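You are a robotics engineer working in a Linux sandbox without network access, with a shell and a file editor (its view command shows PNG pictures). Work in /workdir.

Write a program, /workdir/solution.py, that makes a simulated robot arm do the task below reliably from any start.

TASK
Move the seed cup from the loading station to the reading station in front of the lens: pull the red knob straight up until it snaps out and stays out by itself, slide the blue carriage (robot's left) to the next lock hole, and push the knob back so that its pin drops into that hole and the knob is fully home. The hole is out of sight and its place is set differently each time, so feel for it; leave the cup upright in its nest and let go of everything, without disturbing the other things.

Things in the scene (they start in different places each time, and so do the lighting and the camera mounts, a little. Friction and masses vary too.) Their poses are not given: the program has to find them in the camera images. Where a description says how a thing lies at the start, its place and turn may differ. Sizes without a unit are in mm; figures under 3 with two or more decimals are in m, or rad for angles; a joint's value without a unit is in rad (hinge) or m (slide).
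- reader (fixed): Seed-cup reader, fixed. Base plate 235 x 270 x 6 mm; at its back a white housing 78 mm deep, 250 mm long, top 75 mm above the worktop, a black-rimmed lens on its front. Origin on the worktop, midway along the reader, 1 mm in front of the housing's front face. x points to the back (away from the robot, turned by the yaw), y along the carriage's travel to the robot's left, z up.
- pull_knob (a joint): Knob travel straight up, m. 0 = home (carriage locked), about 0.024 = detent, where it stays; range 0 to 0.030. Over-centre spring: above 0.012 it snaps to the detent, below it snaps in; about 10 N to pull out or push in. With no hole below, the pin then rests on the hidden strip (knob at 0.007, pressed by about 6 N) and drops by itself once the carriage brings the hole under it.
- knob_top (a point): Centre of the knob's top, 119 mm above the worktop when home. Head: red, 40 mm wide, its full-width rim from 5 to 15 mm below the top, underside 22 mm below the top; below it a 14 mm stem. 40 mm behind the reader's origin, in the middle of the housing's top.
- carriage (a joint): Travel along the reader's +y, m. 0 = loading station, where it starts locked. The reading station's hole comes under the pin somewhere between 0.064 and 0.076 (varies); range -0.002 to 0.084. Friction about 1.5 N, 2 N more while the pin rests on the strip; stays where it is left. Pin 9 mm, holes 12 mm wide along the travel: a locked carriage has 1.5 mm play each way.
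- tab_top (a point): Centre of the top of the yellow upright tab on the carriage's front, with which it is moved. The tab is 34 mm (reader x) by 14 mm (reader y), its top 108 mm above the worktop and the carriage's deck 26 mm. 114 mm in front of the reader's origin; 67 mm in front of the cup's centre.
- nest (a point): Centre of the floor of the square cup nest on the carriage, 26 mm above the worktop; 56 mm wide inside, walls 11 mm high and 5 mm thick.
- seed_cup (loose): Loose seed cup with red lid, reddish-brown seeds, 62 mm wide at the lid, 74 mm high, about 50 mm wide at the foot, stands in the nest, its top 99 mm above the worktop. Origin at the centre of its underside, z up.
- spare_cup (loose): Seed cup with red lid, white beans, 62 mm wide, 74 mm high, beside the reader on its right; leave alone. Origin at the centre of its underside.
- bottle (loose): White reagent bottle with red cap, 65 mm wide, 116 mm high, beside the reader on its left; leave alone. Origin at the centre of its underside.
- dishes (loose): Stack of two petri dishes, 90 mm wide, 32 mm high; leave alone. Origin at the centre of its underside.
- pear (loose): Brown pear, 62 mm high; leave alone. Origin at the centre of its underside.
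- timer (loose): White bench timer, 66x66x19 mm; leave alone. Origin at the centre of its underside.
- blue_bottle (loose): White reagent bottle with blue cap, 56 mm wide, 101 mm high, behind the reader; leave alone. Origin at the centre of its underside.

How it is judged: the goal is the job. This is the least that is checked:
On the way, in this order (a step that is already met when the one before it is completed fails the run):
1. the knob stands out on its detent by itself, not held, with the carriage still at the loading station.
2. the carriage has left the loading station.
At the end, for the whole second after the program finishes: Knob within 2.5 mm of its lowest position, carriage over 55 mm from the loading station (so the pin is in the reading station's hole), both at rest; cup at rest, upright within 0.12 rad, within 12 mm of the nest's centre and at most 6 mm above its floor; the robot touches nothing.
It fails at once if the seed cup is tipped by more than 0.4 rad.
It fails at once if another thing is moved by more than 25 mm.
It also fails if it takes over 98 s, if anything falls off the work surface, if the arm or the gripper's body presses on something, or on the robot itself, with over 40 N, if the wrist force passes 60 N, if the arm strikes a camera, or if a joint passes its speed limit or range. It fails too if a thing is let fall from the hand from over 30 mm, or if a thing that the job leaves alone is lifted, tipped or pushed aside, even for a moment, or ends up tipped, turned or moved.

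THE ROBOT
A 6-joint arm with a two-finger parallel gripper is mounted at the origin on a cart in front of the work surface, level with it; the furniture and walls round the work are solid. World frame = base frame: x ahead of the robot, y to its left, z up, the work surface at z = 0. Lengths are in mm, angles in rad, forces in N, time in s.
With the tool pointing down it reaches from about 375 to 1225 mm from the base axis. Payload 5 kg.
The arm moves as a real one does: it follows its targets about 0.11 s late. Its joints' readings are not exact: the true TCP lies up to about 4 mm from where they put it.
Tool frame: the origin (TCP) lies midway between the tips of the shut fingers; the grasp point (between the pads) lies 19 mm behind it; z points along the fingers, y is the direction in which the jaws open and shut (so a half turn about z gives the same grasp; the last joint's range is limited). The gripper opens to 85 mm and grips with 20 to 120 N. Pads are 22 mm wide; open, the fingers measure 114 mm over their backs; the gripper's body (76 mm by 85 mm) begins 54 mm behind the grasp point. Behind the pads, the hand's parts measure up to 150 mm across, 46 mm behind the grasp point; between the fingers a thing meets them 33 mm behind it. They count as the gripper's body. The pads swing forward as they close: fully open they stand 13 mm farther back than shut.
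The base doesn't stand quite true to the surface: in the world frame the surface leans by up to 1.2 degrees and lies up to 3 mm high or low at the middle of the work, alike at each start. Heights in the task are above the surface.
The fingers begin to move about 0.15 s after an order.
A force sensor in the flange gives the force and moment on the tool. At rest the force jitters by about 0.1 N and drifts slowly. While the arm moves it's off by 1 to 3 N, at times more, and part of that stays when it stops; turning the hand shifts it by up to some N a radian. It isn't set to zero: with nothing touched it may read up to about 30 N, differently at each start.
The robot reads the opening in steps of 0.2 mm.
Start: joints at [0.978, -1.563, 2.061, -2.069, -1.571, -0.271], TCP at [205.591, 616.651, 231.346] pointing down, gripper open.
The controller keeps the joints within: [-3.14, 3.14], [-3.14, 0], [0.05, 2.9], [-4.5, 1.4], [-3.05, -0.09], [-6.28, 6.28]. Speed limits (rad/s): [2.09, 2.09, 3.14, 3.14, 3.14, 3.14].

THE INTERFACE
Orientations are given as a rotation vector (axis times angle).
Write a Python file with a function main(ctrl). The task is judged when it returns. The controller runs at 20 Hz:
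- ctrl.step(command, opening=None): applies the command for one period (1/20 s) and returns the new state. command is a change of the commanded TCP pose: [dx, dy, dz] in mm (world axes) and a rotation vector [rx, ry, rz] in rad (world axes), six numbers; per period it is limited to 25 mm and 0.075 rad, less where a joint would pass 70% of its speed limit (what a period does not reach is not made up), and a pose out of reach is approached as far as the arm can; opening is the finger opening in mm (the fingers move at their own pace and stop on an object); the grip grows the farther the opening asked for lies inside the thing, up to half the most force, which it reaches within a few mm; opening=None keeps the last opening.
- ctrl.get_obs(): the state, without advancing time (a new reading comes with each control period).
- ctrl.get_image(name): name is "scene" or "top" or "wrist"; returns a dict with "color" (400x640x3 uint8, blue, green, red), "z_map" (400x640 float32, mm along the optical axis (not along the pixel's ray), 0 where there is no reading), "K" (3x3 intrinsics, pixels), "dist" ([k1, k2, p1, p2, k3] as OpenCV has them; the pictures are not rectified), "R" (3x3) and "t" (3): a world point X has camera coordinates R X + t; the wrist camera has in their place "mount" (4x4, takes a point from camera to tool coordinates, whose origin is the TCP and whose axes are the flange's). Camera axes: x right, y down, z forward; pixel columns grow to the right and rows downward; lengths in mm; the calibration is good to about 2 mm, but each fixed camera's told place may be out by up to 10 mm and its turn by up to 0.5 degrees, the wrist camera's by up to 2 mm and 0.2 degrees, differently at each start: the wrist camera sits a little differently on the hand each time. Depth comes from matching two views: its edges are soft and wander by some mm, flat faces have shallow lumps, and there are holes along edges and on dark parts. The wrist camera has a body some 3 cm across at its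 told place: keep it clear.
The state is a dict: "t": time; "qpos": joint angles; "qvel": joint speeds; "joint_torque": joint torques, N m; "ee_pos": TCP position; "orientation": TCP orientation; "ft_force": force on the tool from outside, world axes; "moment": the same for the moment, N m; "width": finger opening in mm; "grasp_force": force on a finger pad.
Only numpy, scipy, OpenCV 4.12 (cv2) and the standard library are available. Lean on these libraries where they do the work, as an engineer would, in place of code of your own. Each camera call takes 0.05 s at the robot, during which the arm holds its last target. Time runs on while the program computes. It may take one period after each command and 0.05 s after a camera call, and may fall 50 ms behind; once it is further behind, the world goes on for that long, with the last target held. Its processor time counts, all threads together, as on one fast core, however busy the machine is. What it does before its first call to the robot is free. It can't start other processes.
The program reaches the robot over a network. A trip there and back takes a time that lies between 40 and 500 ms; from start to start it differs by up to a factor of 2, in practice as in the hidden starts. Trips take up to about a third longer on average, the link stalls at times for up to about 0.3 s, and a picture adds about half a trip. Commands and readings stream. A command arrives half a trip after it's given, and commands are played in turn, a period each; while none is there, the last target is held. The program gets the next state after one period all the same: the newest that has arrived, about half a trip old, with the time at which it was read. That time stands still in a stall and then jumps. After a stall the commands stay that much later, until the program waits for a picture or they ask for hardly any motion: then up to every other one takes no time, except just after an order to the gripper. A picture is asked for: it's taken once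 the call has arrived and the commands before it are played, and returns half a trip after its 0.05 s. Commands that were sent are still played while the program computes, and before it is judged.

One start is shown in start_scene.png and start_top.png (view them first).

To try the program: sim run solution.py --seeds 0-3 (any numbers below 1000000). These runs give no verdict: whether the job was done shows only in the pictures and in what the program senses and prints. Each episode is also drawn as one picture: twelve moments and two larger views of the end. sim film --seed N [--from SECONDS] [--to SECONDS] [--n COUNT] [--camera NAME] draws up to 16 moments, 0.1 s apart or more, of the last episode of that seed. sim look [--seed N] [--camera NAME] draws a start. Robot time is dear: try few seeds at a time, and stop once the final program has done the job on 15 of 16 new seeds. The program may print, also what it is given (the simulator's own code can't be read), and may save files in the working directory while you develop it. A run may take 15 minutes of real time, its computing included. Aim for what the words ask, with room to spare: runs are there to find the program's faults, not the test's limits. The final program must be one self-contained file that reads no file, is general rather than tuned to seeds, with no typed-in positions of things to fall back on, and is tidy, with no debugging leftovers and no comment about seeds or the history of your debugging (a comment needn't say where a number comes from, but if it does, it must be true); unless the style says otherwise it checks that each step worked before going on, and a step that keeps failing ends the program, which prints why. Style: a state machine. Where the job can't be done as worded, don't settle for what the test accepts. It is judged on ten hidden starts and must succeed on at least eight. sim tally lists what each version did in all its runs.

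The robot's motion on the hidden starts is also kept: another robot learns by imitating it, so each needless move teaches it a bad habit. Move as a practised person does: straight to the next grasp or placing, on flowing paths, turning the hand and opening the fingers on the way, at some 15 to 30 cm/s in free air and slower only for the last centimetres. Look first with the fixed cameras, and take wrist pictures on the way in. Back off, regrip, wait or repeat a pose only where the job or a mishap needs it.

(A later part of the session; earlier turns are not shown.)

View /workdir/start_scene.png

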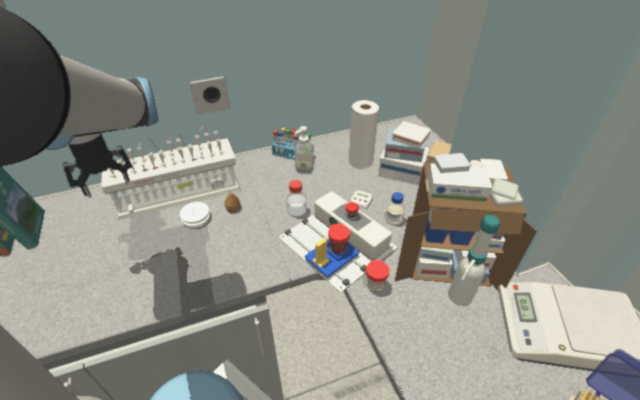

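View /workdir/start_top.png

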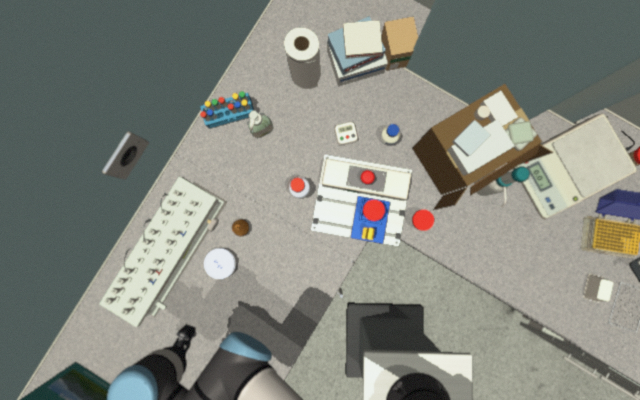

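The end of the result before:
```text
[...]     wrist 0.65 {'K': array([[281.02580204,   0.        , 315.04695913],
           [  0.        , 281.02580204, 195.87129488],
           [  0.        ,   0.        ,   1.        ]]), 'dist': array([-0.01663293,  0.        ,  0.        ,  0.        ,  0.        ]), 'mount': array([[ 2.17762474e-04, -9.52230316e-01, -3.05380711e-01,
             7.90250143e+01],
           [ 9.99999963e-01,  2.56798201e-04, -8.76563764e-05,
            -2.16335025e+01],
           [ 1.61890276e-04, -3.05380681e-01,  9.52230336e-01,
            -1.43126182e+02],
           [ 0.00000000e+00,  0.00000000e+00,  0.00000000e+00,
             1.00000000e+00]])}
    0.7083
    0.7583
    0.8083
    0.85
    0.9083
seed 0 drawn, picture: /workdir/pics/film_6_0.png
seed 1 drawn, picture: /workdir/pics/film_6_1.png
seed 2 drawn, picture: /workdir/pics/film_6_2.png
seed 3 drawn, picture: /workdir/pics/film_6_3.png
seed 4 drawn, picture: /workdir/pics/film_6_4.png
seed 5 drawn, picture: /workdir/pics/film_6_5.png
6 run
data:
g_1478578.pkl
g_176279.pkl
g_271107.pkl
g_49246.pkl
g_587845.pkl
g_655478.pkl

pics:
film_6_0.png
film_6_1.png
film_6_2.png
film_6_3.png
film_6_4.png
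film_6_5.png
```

```bash
cd /workdir; cd data; mv g_655478.pkl s0.pkl; mv g_176279.pkl s1.pkl; mv g_49246.pkl s2.pkl; mv g_587845.pkl s3.pkl; mv g_1478578.pkl s4.pkl; mv g_271107.pkl s5.pkl; cd ..
cat > v.py <<'E'
import pickle, numpy as np, cv2
def cloud(im):
    h,w=im['z_map'].shape
    uv=np.stack(np.meshgrid(np.arange(w),np.arange(h)),-1).reshape(-1,1,2).astype(np.float32)
    n=cv2.undistortPoints(uv,im['K'],im['dist']).reshape(h,w,2)
    P=np.dstack([n,np.ones((h,w))])*im['z_map'][...,None]
    return (P-im['t'])@im['R']
A=[];B=[];C=[]
for s in range(6):
    d=pickle.load(open(f'data/s{s}.pkl','rb'))
    A.append(d['top']['color'])
    P=cloud(d['top'])
    z=cv2.applyColorMap(np.clip((P[...,2]+20)*1.6,0,255).astype(np.uint8),cv2.COLORMAP_TURBO); z[d['top']['z_map']==0]=0
    f=lambda x:cv2.resize(x[100:280,260:460],None,fx=2.5,fy=2.5,interpolation=cv2.INTER_CUBIC)
    B.append(np.hstack([f(d['top']['color']),f(z)]))
    if s==0:
        z=cv2.applyColorMap(np.clip((P[...,2]+20)*.5,0,255).astype(np.uint8),cv2.COLORMAP_TURBO); z[d['top']['z_map']==0]=0
        cv2.imwrite('pics/c.png',np.hstack([z,d['wrist']['color']]))
        for u,v in [(368,177),(373,210),(368,233),(480,130),(520,175),(302,35),(160,250),(260,122),(298,185)]: print(u,v,P[v,u])
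cv2.imwrite('pics/a.png',np.vstack([np.hstack(A[i:i+3]) for i in (0,3)]))
cv2.imwrite('pics/b.png',np.vstack([np.hstack(B[i:i+2]) for i in (0,2,4)]))
E
python3 v.py
```

View /workdir/pics/a.png

View /workdir/pics/b.png

View /workdir/pics/c.png

```text
368 177 [661.68801515 165.50268174 122.9905591 ]
373 210 [570.46404733 149.83420691 101.80394377]
368 233 [505.73413143 165.34065624 109.47949489]
480 130 [747.13485096 -75.38766461 338.01729738]
520 175 [ 645.96695649 -184.69921132  295.95900242]
302 35 [1026.24640294  347.61047522  224.76785946]
160 250 [459.76470164 734.16584272 140.46876134]
260 122 [812.58132741 466.09482521 143.13931629]
298 185 [639.98781657 361.28421976 114.59684734]
```

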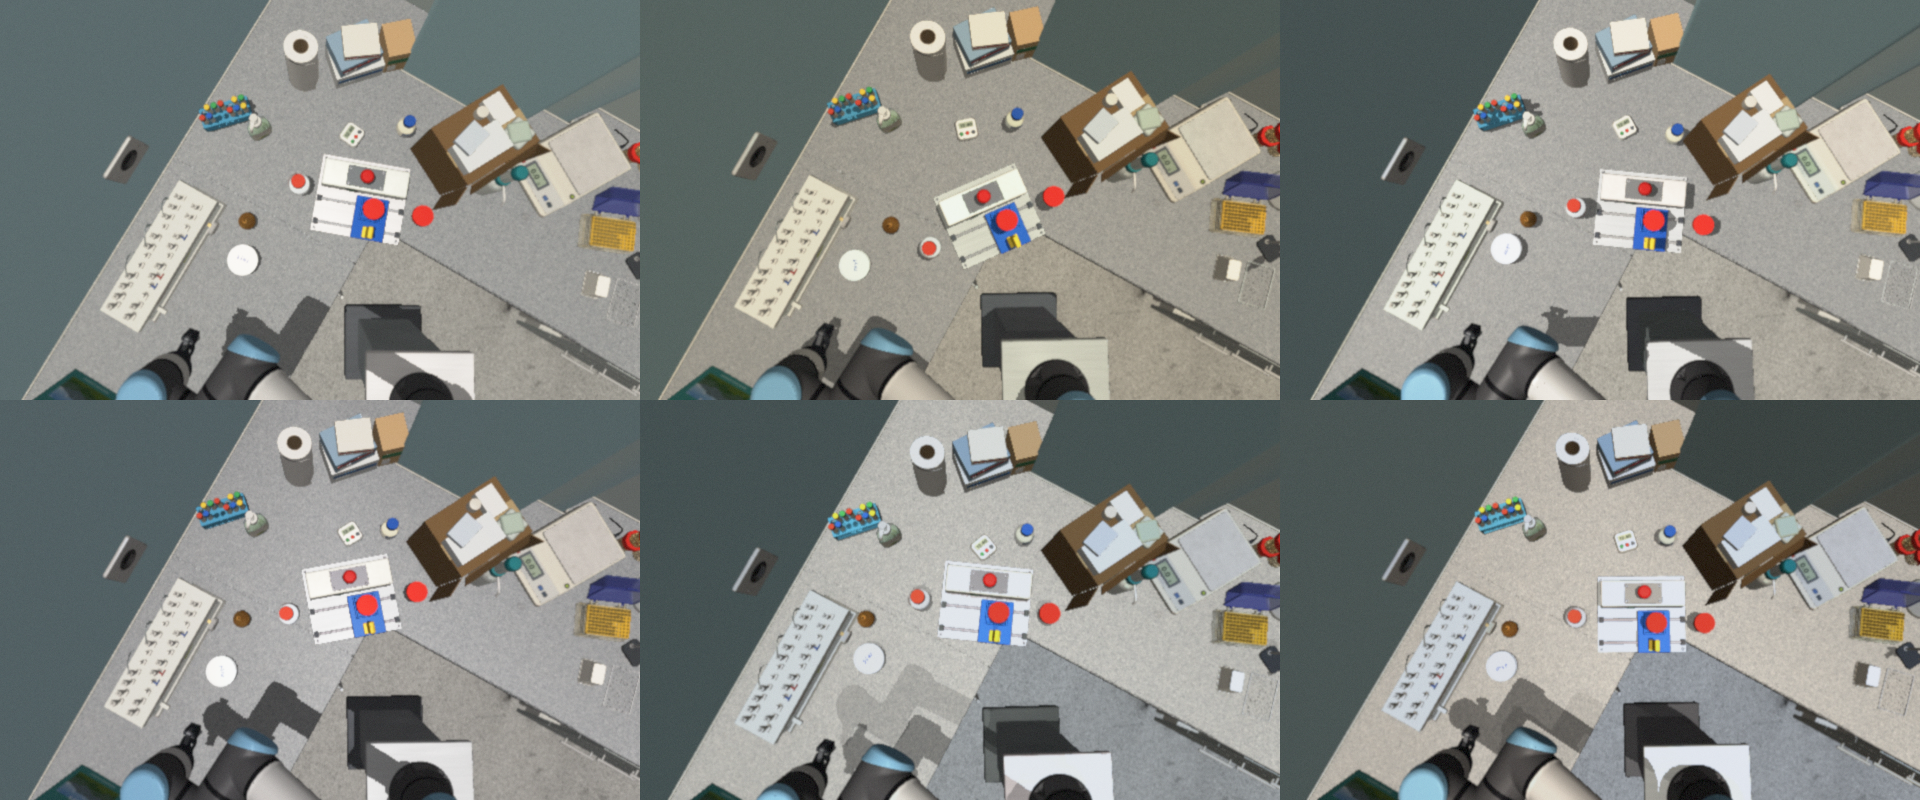

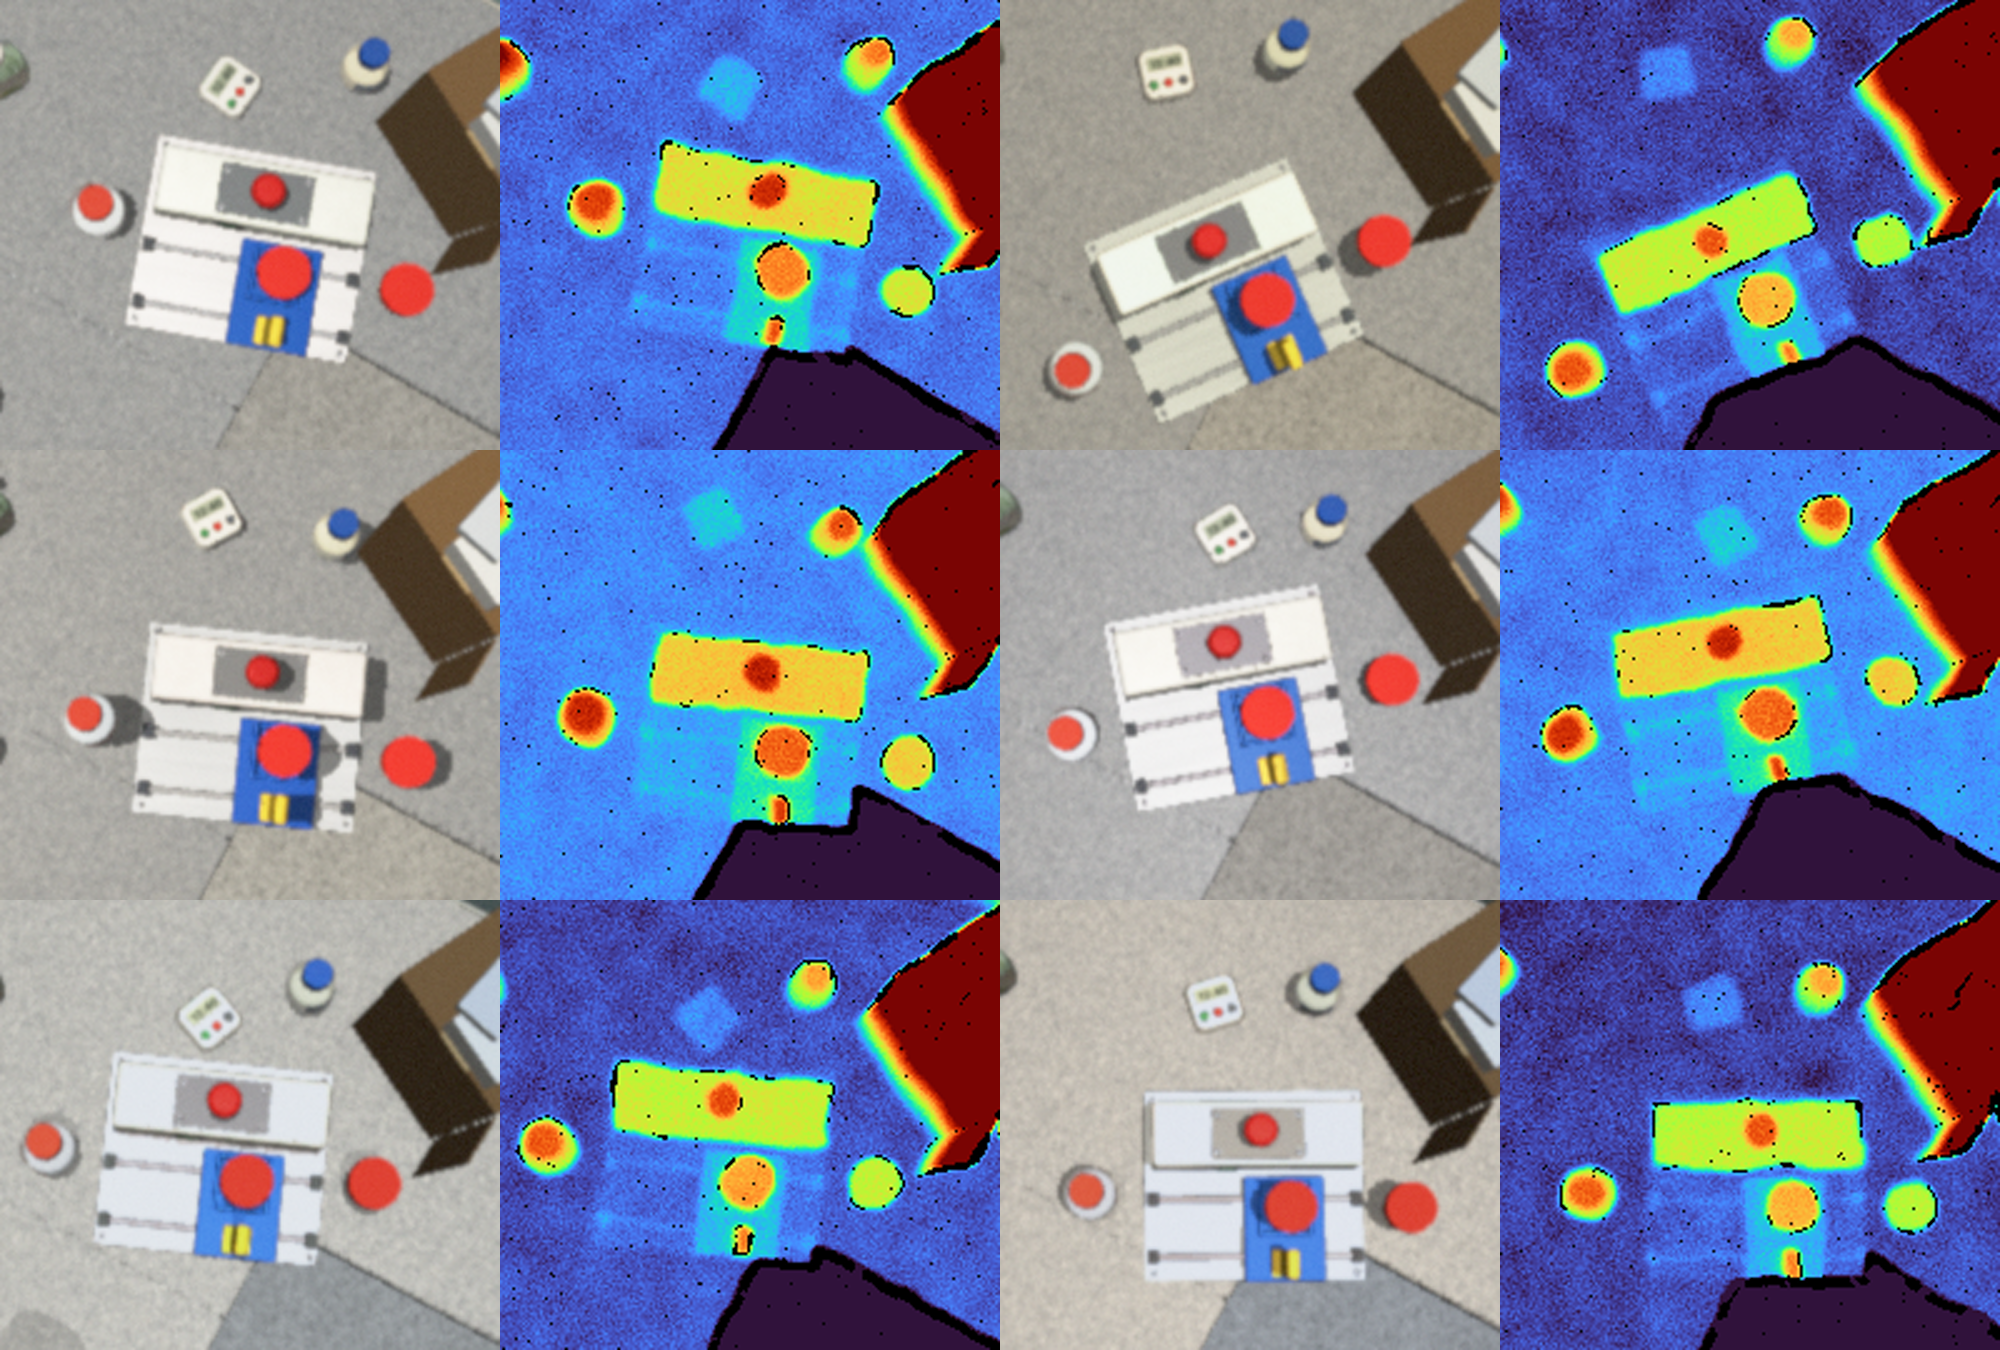

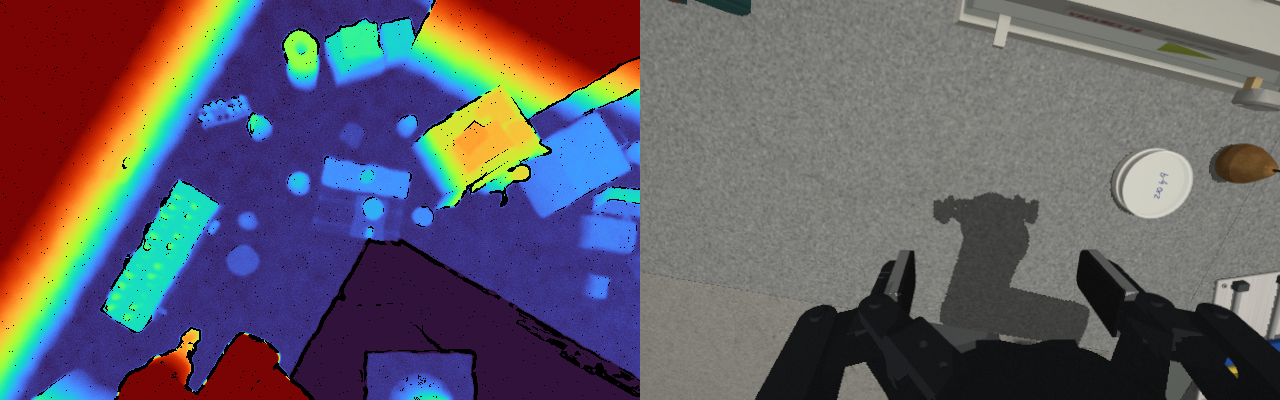

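```bash
cd /workdir; cat > lib0.py <<'E'
import cv2, numpy as np, pickle
from scipy.interpolate import BSpline
from scipy.spatial.transform import Rotation
def rays(im,uv):
    n=cv2.undistortPoints(np.asarray(uv,np.float32).reshape(-1,1,2),im['K'],im['dist']).reshape(-1,2)
    return np.c_[n,np.ones(len(n))]
def pts(im,mask):
    v,u=np.nonzero(mask&(im['z_map']>0))
    return (rays(im,np.c_[u,v])*im['z_map'][v,u,None]-im['t'])@im['R']
def coarse(im):
    hsv=cv2.cvtColor(im['color'],cv2.COLOR_BGR2HSV)
    red=((hsv[...,0]<8)|(hsv[...,0]>172))&(hsv[...,1]>130)&(hsv[...,2]>60)
    n,lab,st,c=cv2.connectedComponentsWithStats(red.astype(np.uint8))
    P=pts(im,np.ones_like(red))
    for i in range(1,n):
        if st[i,4]<60: continue
        k=np.median(pts(im,lab==i),0)
        d=P-k
        H=P[(np.hypot(d[:,0],d[:,1])<120)&(abs(d[:,2]+43)<8)]
        if len(H)<1500: continue
        w,V=np.linalg.eigh(np.cov(H[:,:2].T)); x=V[:,0]*np.sign(V[:,0]@k[:2])
        return k,np.arctan2(x[1],x[0])
E
cat lib0.py - > exp1.py <<'E'
def main(ctrl):
    log=[];D={}
    im=ctrl.get_image('top'); k,yaw=coarse(im); o=ctrl.get_obs(); tag=int(k[0])
    print(k,yaw)
    F=Rotation.from_euler('z',yaw); Rg=F*Rotation.from_euler('x',np.pi)
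    S={'p':o['ee_pos'].copy()}
    def step(d,r=(0,0,0),op=None):
        S['p']=S['p']+d; o=ctrl.step(np.r_[d,r],op); log.append(dict(o,cmd=S['p'])); return o
    def go(p,v,rv=np.zeros(3),op=None,m=8):
        d=k+F.apply(p)-S['p']; w=np.convolve(np.ones(int(np.ceil(np.linalg.norm(d)/v*20))),np.hanning(m+2)[1:-1]); w/=w.sum()
        for a in w: step(d*a,rv*a,op)
    def pic(n):
        D[n]=(ctrl.get_image('wrist'),ctrl.get_obs())
    go([-50,25,80],290,(Rg*Rotation.from_rotvec(o['orientation']).inv()).as_rotvec())
    pic('a')
    for i in range(8): step(np.zeros(3))
    pic('b')
    go([0,0,10],200,op=70)
    for i in range(8): step(np.zeros(3))
    pic('c')
    go([0,0,-24],100)
    for i in range(8): step(np.zeros(3))
    pic('d')
    go([0,0,25],100)
    for i in range(20): step(np.zeros(3),op=0)
    pic('e')
    D['log']=log
    pickle.dump(D,open(f'data/e1_{tag}.pkl','wb'))
E
sim run exp1.py --seeds 0-1; ls data
cat > v2.py <<'E'
from lib0 import *
import glob
def world(im,o):
    R=Rotation.from_rotvec(o['orientation']).as_matrix(); M=im['mount']
    Rc=R@M[:3,:3]; c=o['ee_pos']+R@M[:3,3]
    return dict(im,R=Rc.T,t=-Rc.T@c)
if __name__=='__main__':
  rows=[]
  fs=sorted(glob.glob('data/e1_*'))
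  for f,ns in zip(fs,('bde','bcd')):
    D=pickle.load(open(f,'rb')); a=[];b=[]
    for n in ns:
        im=world(*D[n]); Z=np.zeros((400,640)); m=im['z_map']>0; Z[m]=pts(im,m)[:,2]
        z=cv2.applyColorMap(np.clip((Z+20)*1.6,0,255).astype(np.uint8),cv2.COLORMAP_TURBO); z[~m]=0
        a.append(im['color']);b.append(z); print(im['z_map'][m].min())
    rows+=[np.hstack(a),np.hstack(b)]
  cv2.imwrite('pics/a.png',np.vstack(rows))
E
python3 v2.py
```

View /workdir/pics/a.png

```text
seed 0: ran (10.14 s)
  peaks (forces smoothed over 0.04 s; joint_speed as a share of its limit): {'wrist_N': 1.65, 'joint_speed': 0.24}
  printed:
    [664.46191348 168.03978399 119.28237872] -0.1872194216385057
seed 1: stopped at 7.15 s: the force at the wrist passed 60 N (7.15 s)
  peaks (forces smoothed over 0.04 s; joint_speed as a share of its limit): {'wrist_N': 63.56, 'joint_speed': 0.26}
  printed:
    [571.11670462 222.77380781 105.27813575] 0.3922850469183087
seed 0 drawn, picture: /workdir/pics/film_8_0.png
seed 1 drawn, picture: /workdir/pics/film_8_1.png
2 run
e1_664.pkl
s0.pkl
s1.pkl
s2.pkl
s3.pkl
s4.pkl
s5.pkl
58.210846
57.688297
57.775925
```

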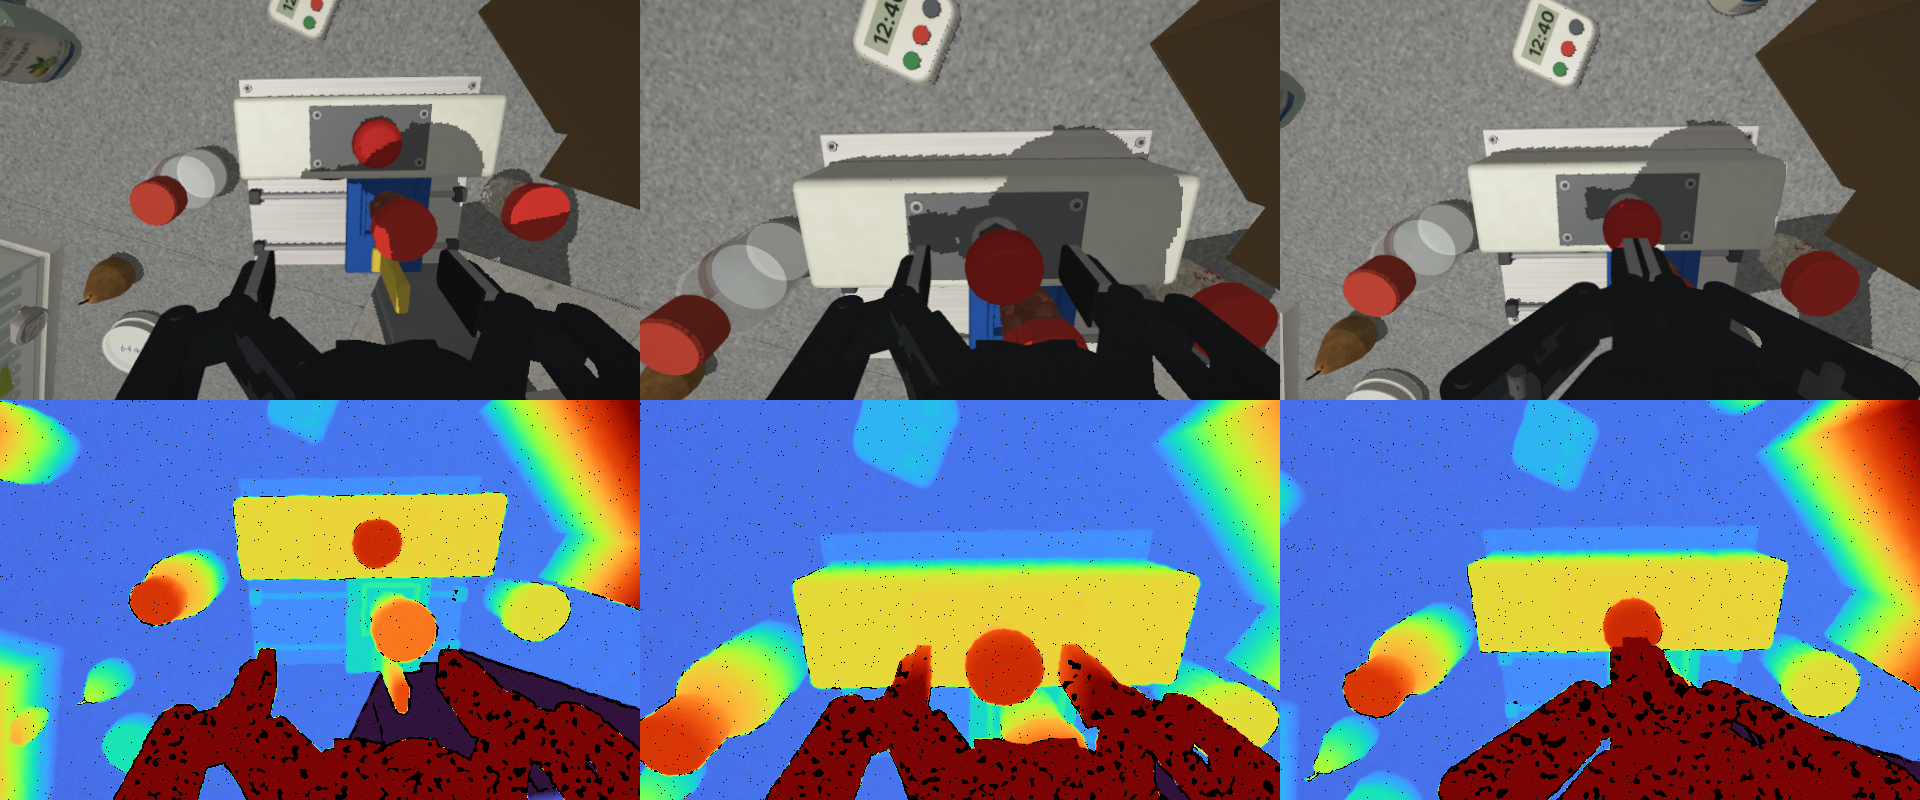

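View /workdir/pics/film_8_1.png

```bash
cd /workdir; cat > v3.py <<'E'
from v2 import *
np.set_printoptions(precision=2,suppress=True,linewidth=200)
D=pickle.load(open('data/e1_664.pkl','rb'))
for n in 'abcde':
    im=world(*D[n]);hsv=cv2.cvtColor(im['color'],cv2.COLOR_BGR2HSV)
    red=((hsv[...,0]<8)|(hsv[...,0]>172))&(hsv[...,1]>130)&(hsv[...,2]>40)
    P=pts(im,red); P=P[np.linalg.norm(P-[664,168,119],axis=1)<35]
    c,r=cv2.minEnclosingCircle(P[:,:2].astype(np.float32))
    rr=np.linalg.norm(P[:,:2]-c,axis=1)
    print(n,D[n][1]['t'],D[n][1]['ee_pos'],P.mean(0),np.array(c),r,np.array([np.median(P[(rr>=a)&(rr<a+2),2]) for a in range(0,20,2)]))
for l in D['log'][30:]: print(l['t'],l['cmd'],l['ee_pos']-l['cmd'],l['ft_force'],l['width'])
cv2.imwrite('pics/b.png',cv2.resize(D['b'][0]['color'][80:340,220:520],None,fx=4,fy=4,interpolation=cv2.INTER_NEAREST))
E
python3 v3.py
```

View /workdir/pics/b.png

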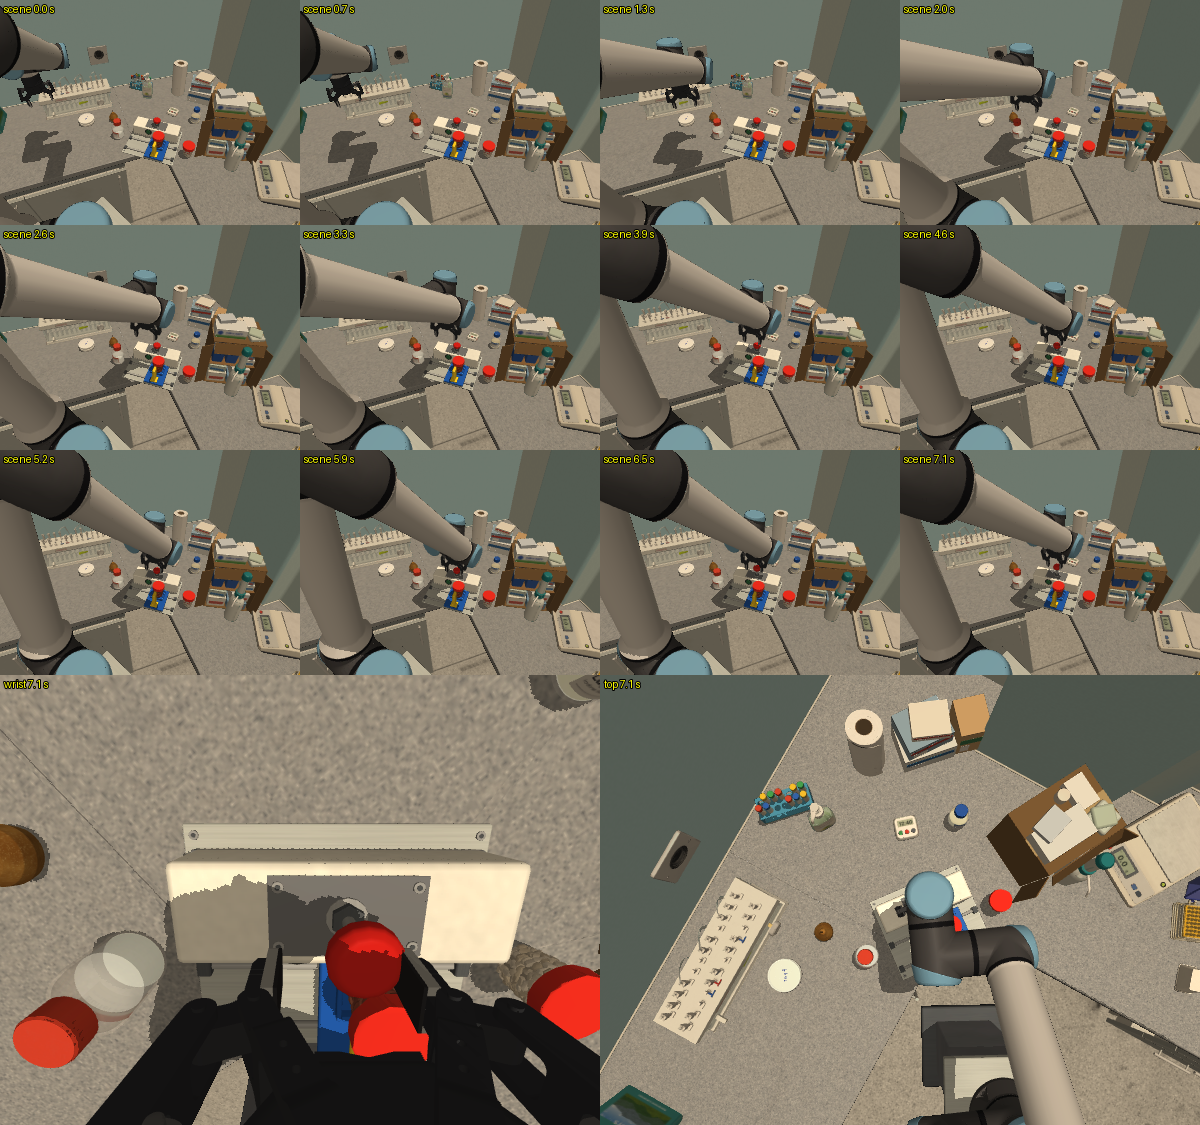

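```text
a 2.9417 [619.84 202.03 199.25] [667.56 163.28 119.72] [664.06 161.11] 22.46380043029785 [122.33 122.02 121.74 121.72 121.84 121.63 121.47 121.12 120.23 118.54]
b 3.6583 [619.98 201.91 199.28] [665.46 166.23 120.04] [661.97 164.39] 22.41489028930664 [121.87 122.   121.96 121.94 121.92 121.9  121.65 121.22 120.22 118.79]
c 5.175 [664.46 168.04 129.28] [668.05 165.26 119.69] [659.96 165.5 ] 24.572731018066406 [121.77 121.82 121.84 121.81 121.86 121.83 121.65 121.48 121.3  119.86]
d 6.5917 [664.46 168.04  95.28] [668.81 165.3  119.45] [656.98 165.56] 27.540231704711914 [121.75 121.8  121.8  121.81 121.74 121.7  121.72 121.63 121.53 121.19]
e 8.7583 [664.46 168.04 144.29] [671.17 165.22 120.1 ] [661.25 165.58] 23.429235458374023 [121.94 122.13 121.87 122.07 122.   122.02 121.89 121.62 120.76 119.27]
1.7667 [483.54 338.47 209.84] [-57.79  58.23   4.51] [  9.36  12.11 -21.83] 85.47
1.8167 [493.65 328.35 209.06] [-57.79  58.23   4.51] [  9.64  10.77 -21.78] 85.47
1.8667 [503.76 318.24 208.28] [-57.8   58.24   4.52] [ 10.36  10.22 -21.09] 85.47
1.9167 [513.86 308.12 207.49] [-57.8   58.24   4.52] [ 11.16  10.07 -20.37] 85.47
1.9667 [523.97 298.01 206.71] [-57.8   58.24   4.52] [ 11.2    9.06 -21.14] 85.47
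2.0167 [534.08 287.89 205.93] [-57.81  58.25   4.52] [ 10.14   9.59 -20.67] 85.47
2.0667 [544.18 277.78 205.15] [-57.81  58.25   4.45] [ 10.33   8.7  -21.61] 85.47
2.1167 [554.29 267.66 204.37] [-57.82  58.26   4.48] [  9.35   8.91 -19.77] 85.47
2.1667 [564.4  257.55 203.58] [-57.81  58.26   4.51] [  9.71   9.23 -21.36] 85.47
2.2167 [574.51 247.43 202.8 ] [-57.82  58.26   4.52] [  9.     7.82 -20.73] 85.47
2.2667 [584.61 237.31 202.02] [-57.82  58.26   4.53] [ 10.08   9.39 -20.01] 85.47
2.3167 [594.46 227.46 201.26] [-57.56  58.     4.52] [  9.98   9.77 -19.26] 85.47
2.3667 [603.37 218.54 200.57] [-56.37  56.81   4.42] [  9.87   8.26 -21.48] 85.47
2.4167 [610.61 211.3  200.01] [-53.5   53.93   4.21] [ 10.99   8.45 -20.69] 85.47
2.4667 [615.66 206.24 199.62] [-48.45  48.87   3.82] [ 10.68   8.39 -20.71] 85.47
2.5167 [618.54 203.36 199.39] [-41.25  41.66   3.27] [  9.99   7.32 -21.14] 85.47
2.5667 [619.73 202.17 199.3 ] [-32.56  32.95   2.59] [ 11.26   6.99 -20.28] 85.47
2.6167 [619.99 201.91 199.28] [-23.55  23.91   1.89] [ 11.26   6.73 -21.04] 85.47
2.9833 [619.99 201.91 199.28] [-0.05  0.03 -0.03] [ 11.11   7.05 -20.74] 85.47
3.0333 [619.99 201.91 199.28] [-0.02 -0.01 -0.02] [ 11.15   6.96 -21.06] 85.47
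3.0917 [619.99 201.91 199.28] [-0.   -0.01 -0.01] [ 11.22   7.31 -20.94] 85.47
3.1417 [619.99 201.91 199.28] [-0.   -0.   -0.01] [ 11.31   7.1  -20.99] 85.47
3.1917 [619.99 201.91 199.28] [ 0.   -0.01 -0.  ] [ 11.29   6.98 -21.09] 85.47
3.2417 [619.99 201.91 199.28] [-0. -0. -0.] [ 11.1    7.16 -21.04] 85.47
3.2917 [619.99 201.91 199.28] [-0. -0. -0.] [ 11.08   7.15 -21.01] 85.47
3.3417 [619.99 201.91 199.28] [-0.  0. -0.] [ 11.17   7.05 -20.96] 85.47
3.7 [620.12 201.81 199.08] [-0.13  0.1   0.2 ] [ 11.13   7.17 -20.96] 85.47
3.7583 [620.7  201.37 198.16] [-0.72  0.54  1.12] [ 11.13   7.09 -21.  ] 85.47
3.8083 [622.11 200.3  195.95] [-2.12  1.61  3.33] [ 11.03   7.06 -21.2 ] 85.47
3.8583 [624.58 198.42 192.06] [-4.59  3.49  7.22] [ 11.12   7.06 -20.86] 85.47
3.9083 [628.11 195.72 186.5 ] [-8.09  6.17 12.75] [ 11.3    7.29 -21.05] 85.47
3.9583 [632.47 192.4  179.64] [-12.29   9.38  19.41] [ 10.78   7.27 -20.6 ] 85.47
4.0083 [637.28 188.74 172.06] [-16.57  12.69  26.28] [ 10.56   7.83 -20.38] 81.918
4.0583 [642.23 184.97 164.28] [-20.33  15.63  32.38] [ 10.31   7.48 -19.33] 75.48
4.1 [647.17 181.21 156.5 ] [-23.63  18.2   37.73] [ 10.38   6.74 -19.87] 70.596
4.1583 [651.98 177.55 148.93] [-25.35  19.52  40.37] [ 10.3    6.06 -20.08] 69.93
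4.2083 [656.34 174.23 142.07] [-26.18  20.2   41.82] [ 11.35   6.99 -19.59] 69.93
4.2583 [659.87 171.53 136.5 ] [-25.5   19.7   40.78] [ 11.06   6.   -19.72] 69.93
4.3083 [662.35 169.65 132.61] [-23.37  18.05  37.33] [ 10.66   6.9  -21.11] 69.93
4.3583 [663.75 168.58 130.4 ] [-20.01  15.44  31.91] [ 10.55   6.67 -21.37] 69.93
4.4083 [664.33 168.14 129.48] [-15.85  12.22  25.23] [ 10.02   7.79 -20.85] 69.93
4.4583 [664.46 168.04 129.28] [-11.53   8.85  18.24] [ 11.95   6.95 -21.4 ] 69.93
4.5083 [664.46 168.04 129.28] [-7.68  5.82 11.94] [ 11.41   6.25 -21.71] 69.93
4.5583 [664.46 168.04 129.28] [-4.65  3.42  6.94] [ 11.78   7.29 -22.33] 69.93
4.6083 [664.46 168.04 129.28] [-2.53  1.74  3.54] [ 10.94   6.76 -21.46] 69.93
4.65 [664.46 168.04 129.28] [-1.43  0.88  1.71] [ 11.26   6.31 -21.71] 69.93
4.7083 [664.46 168.04 129.28] [-0.59  0.27  0.45] [ 10.91   6.54 -20.57] 69.93
4.7583 [664.46 168.04 129.28] [-0.26  0.07  0.08] [ 10.87   6.6  -20.98] 69.93
4.8083 [664.46 168.04 129.28] [-0.11  0.01 -0.02] [ 10.55   6.6  -20.74] 69.93
4.8583 [664.46 168.04 129.28] [-0.05 -0.01 -0.03] [ 10.65   6.69 -20.86] 69.93
5.225 [664.46 168.04 129.16] [-0.    0.    0.13] [ 10.58   6.86 -20.88] 69.93
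5.275 [664.46 168.04 128.58] [-0.  -0.   0.7] [ 10.56   6.72 -20.78] 69.93
5.3167 [664.46 168.04 127.2 ] [-0.    0.    2.08] [ 10.47   6.69 -20.74] 69.93
5.375 [664.46 168.04 124.77] [-0.    0.    4.51] [ 10.61   6.89 -20.77] 69.93
5.425 [664.46 168.04 121.3 ] [0.   0.   7.96] [ 10.56   6.62 -20.77] 69.93
5.475 [664.46 168.04 117.01] [ 0.02  0.   12.08] [ 10.51   6.7  -20.51] 69.93
5.525 [664.46 168.04 112.28] [ 0.06  0.   16.3 ] [ 10.77   6.31 -20.29] 69.93
5.575 [664.46 168.04 107.55] [ 0.1   0.01 19.99] [ 10.73   6.78 -20.16] 69.93
5.625 [664.46 168.04 103.27] [ 0.15  0.01 22.42] [ 10.56   6.99 -20.2 ] 69.93
5.675 [664.46 168.04  99.79] [ 0.19  0.01 23.07] [ 11.47   6.48 -19.55] 69.93
5.725 [664.46 168.04  97.36] [ 0.18  0.01 21.79] [ 11.94   6.01 -19.27] 69.93
5.7667 [664.46 168.04  95.98] [ 0.16  0.01 19.6 ] [ 11.05   6.47 -20.22] 69.93
5.825 [664.46 168.04  95.41] [ 0.09  0.01 14.88] [ 11.13   6.21 -20.49] 69.93
5.875 [664.46 168.04  95.28] [ 0.01  0.   10.65] [ 11.42   6.11 -20.51] 69.93
5.925 [664.46 168.04  95.28] [-0.07 -0.01  6.85] [ 11.43   6.46 -20.38] 69.93
5.975 [664.46 168.04  95.28] [-0.13 -0.01  3.89] [ 11.1    6.44 -20.4 ] 69.93
6.025 [664.46 168.04  95.28] [-0.17 -0.01  1.89] [ 10.75   7.29 -20.84] 69.93
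6.075 [664.46 168.04  95.28] [-0.16 -0.01  0.76] [ 10.87   7.24 -21.01] 69.93
6.125 [664.46 168.04  95.28] [-0.13 -0.01  0.23] [ 10.89   7.09 -21.15] 69.93
6.175 [664.46 168.04  95.28] [-0.08 -0.01  0.04] [ 10.95   7.01 -20.79] 69.93
6.225 [664.46 168.04  95.28] [-0.04 -0.01 -0.01] [ 10.95   6.77 -21.05] 69.93
6.275 [664.46 168.04  95.28] [-0.02 -0.   -0.01] [ 11.06   6.91 -20.83] 69.93
6.6333 [664.46 168.04  95.41] [-0.   -0.   -0.13] [ 11.04   7.05 -20.83] 69.93
6.6917 [664.46 168.04  95.99] [-0.  -0.  -0.7] [ 11.05   6.93 -20.84] 69.93
6.7417 [664.46 168.04  97.38] [-0.   0.  -2.1] [ 11.06   7.03 -20.91] 69.93
6.7917 [664.46 168.04  99.83] [-0.   -0.   -4.55] [ 11.16   6.97 -20.91] 69.93
6.8333 [664.46 168.04 103.34] [-0.   -0.   -8.05] [ 10.9    7.06 -20.84] 69.93
6.8917 [664.46 168.04 107.66] [ -0.02  -0.   -12.27] [ 11.15   6.86 -20.58] 69.93
6.9417 [664.46 168.04 112.43] [ -0.09  -0.   -16.68] [ 10.95   6.97 -20.99] 69.93
6.9917 [664.46 168.04 117.33] [ -0.11  -0.01 -20.62] [ 11.02   6.78 -21.43] 69.93
7.0333 [664.46 168.04 122.23] [ -0.14  -0.01 -24.12] [ 11.31   5.91 -21.92] 69.93
7.0917 [664.46 168.04 127.13] [ -0.17  -0.01 -25.94] [ 10.36   7.23 -21.34] 69.93
7.1333 [664.46 168.04 131.91] [ -0.16  -0.01 -27.74] [ 10.49   7.06 -20.87] 69.93
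7.1917 [664.46 168.04 136.23] [ -0.11  -0.01 -27.13] [ 11.03   7.2  -21.15] 69.93
7.2417 [664.46 168.04 139.73] [ -0.06  -0.01 -25.96] [ 11.55   7.04 -22.34] 69.93
7.2917 [664.46 168.04 142.18] [ -0.02  -0.   -23.57] [ 10.23   6.16 -21.75] 69.93
7.3417 [664.46 168.04 143.58] [  0.02  -0.   -20.08] [ 11.65   6.18 -21.11] 69.93
7.3917 [664.46 168.04 144.16] [  0.04   0.   -15.85] [ 10.81   6.98 -20.12] 69.93
7.4417 [664.46 168.04 144.28] [  0.08   0.   -11.45] [ 10.69   7.12 -21.47] 69.93
7.4917 [664.46 168.04 144.28] [ 0.12  0.01 -7.49] [ 10.88   7.33 -19.9 ] 69.93
7.5333 [664.46 168.04 144.28] [ 0.15  0.01 -4.81] [ 11.4    7.23 -20.64] 69.93
7.5917 [664.46 168.04 144.28] [ 0.18  0.01 -2.16] [ 11.16   6.9  -21.05] 69.93
7.6333 [664.46 168.04 144.28] [ 0.17  0.01 -1.05] [ 11.03   6.95 -21.02] 69.93
7.6917 [664.46 168.04 144.28] [ 0.13  0.01 -0.28] [ 11.3    7.16 -21.06] 69.93
7.7333 [664.46 168.04 144.28] [ 0.09  0.01 -0.07] [ 11.24   7.21 -21.33] 69.93
7.7917 [664.46 168.04 144.28] [0.06 0.01 0.01] [ 11.4    7.22 -21.75] 68.59800000000001
7.8417 [664.46 168.04 144.28] [0.02 0.   0.02] [ 11.44   7.03 -21.49] 61.938
7.8917 [664.46 168.04 144.28] [0.01 0.   0.02] [ 11.47   7.03 -21.45] 54.612
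7.9417 [664.46 168.04 144.28] [ 0.   -0.    0.01] [ 11.42   7.16 -21.48] 47.064
7.9917 [664.46 168.04 144.28] [ 0.   -0.    0.01] [ 11.38   6.92 -21.57] 39.294000000000004
8.0417 [664.46 168.04 144.28] [-0.01  0.    0.  ] [ 11.29   7.15 -21.57] 31.746000000000002
8.0917 [664.46 168.04 144.28] [-0.  0.  0.] [ 11.41   7.17 -21.46] 24.198
8.1417 [664.46 168.04 144.28] [-0.  0. -0.] [ 11.46   7.05 -21.34] 16.650000000000002
8.1917 [664.46 168.04 144.28] [-0.  0.  0.] [ 11.5    7.1  -21.32] 9.102
8.2417 [664.46 168.04 144.28] [-0.  0.  0.] [ 11.35   7.06 -21.35] 1.776
8.2917 [664.46 168.04 144.28] [-0.  0. -0.] [ 11.42   7.13 -21.49] 0.0
8.3417 [664.46 168.04 144.28] [-0. -0.  0.] [ 11.3    7.16 -21.2 ] 0.0
8.3917 [664.46 168.04 144.28] [-0.  0.  0.] [ 11.32   6.9  -21.38] 0.0
8.4333 [664.46 168.04 144.28] [-0. -0.  0.] [ 11.35   6.93 -21.4 ] 0.0
```

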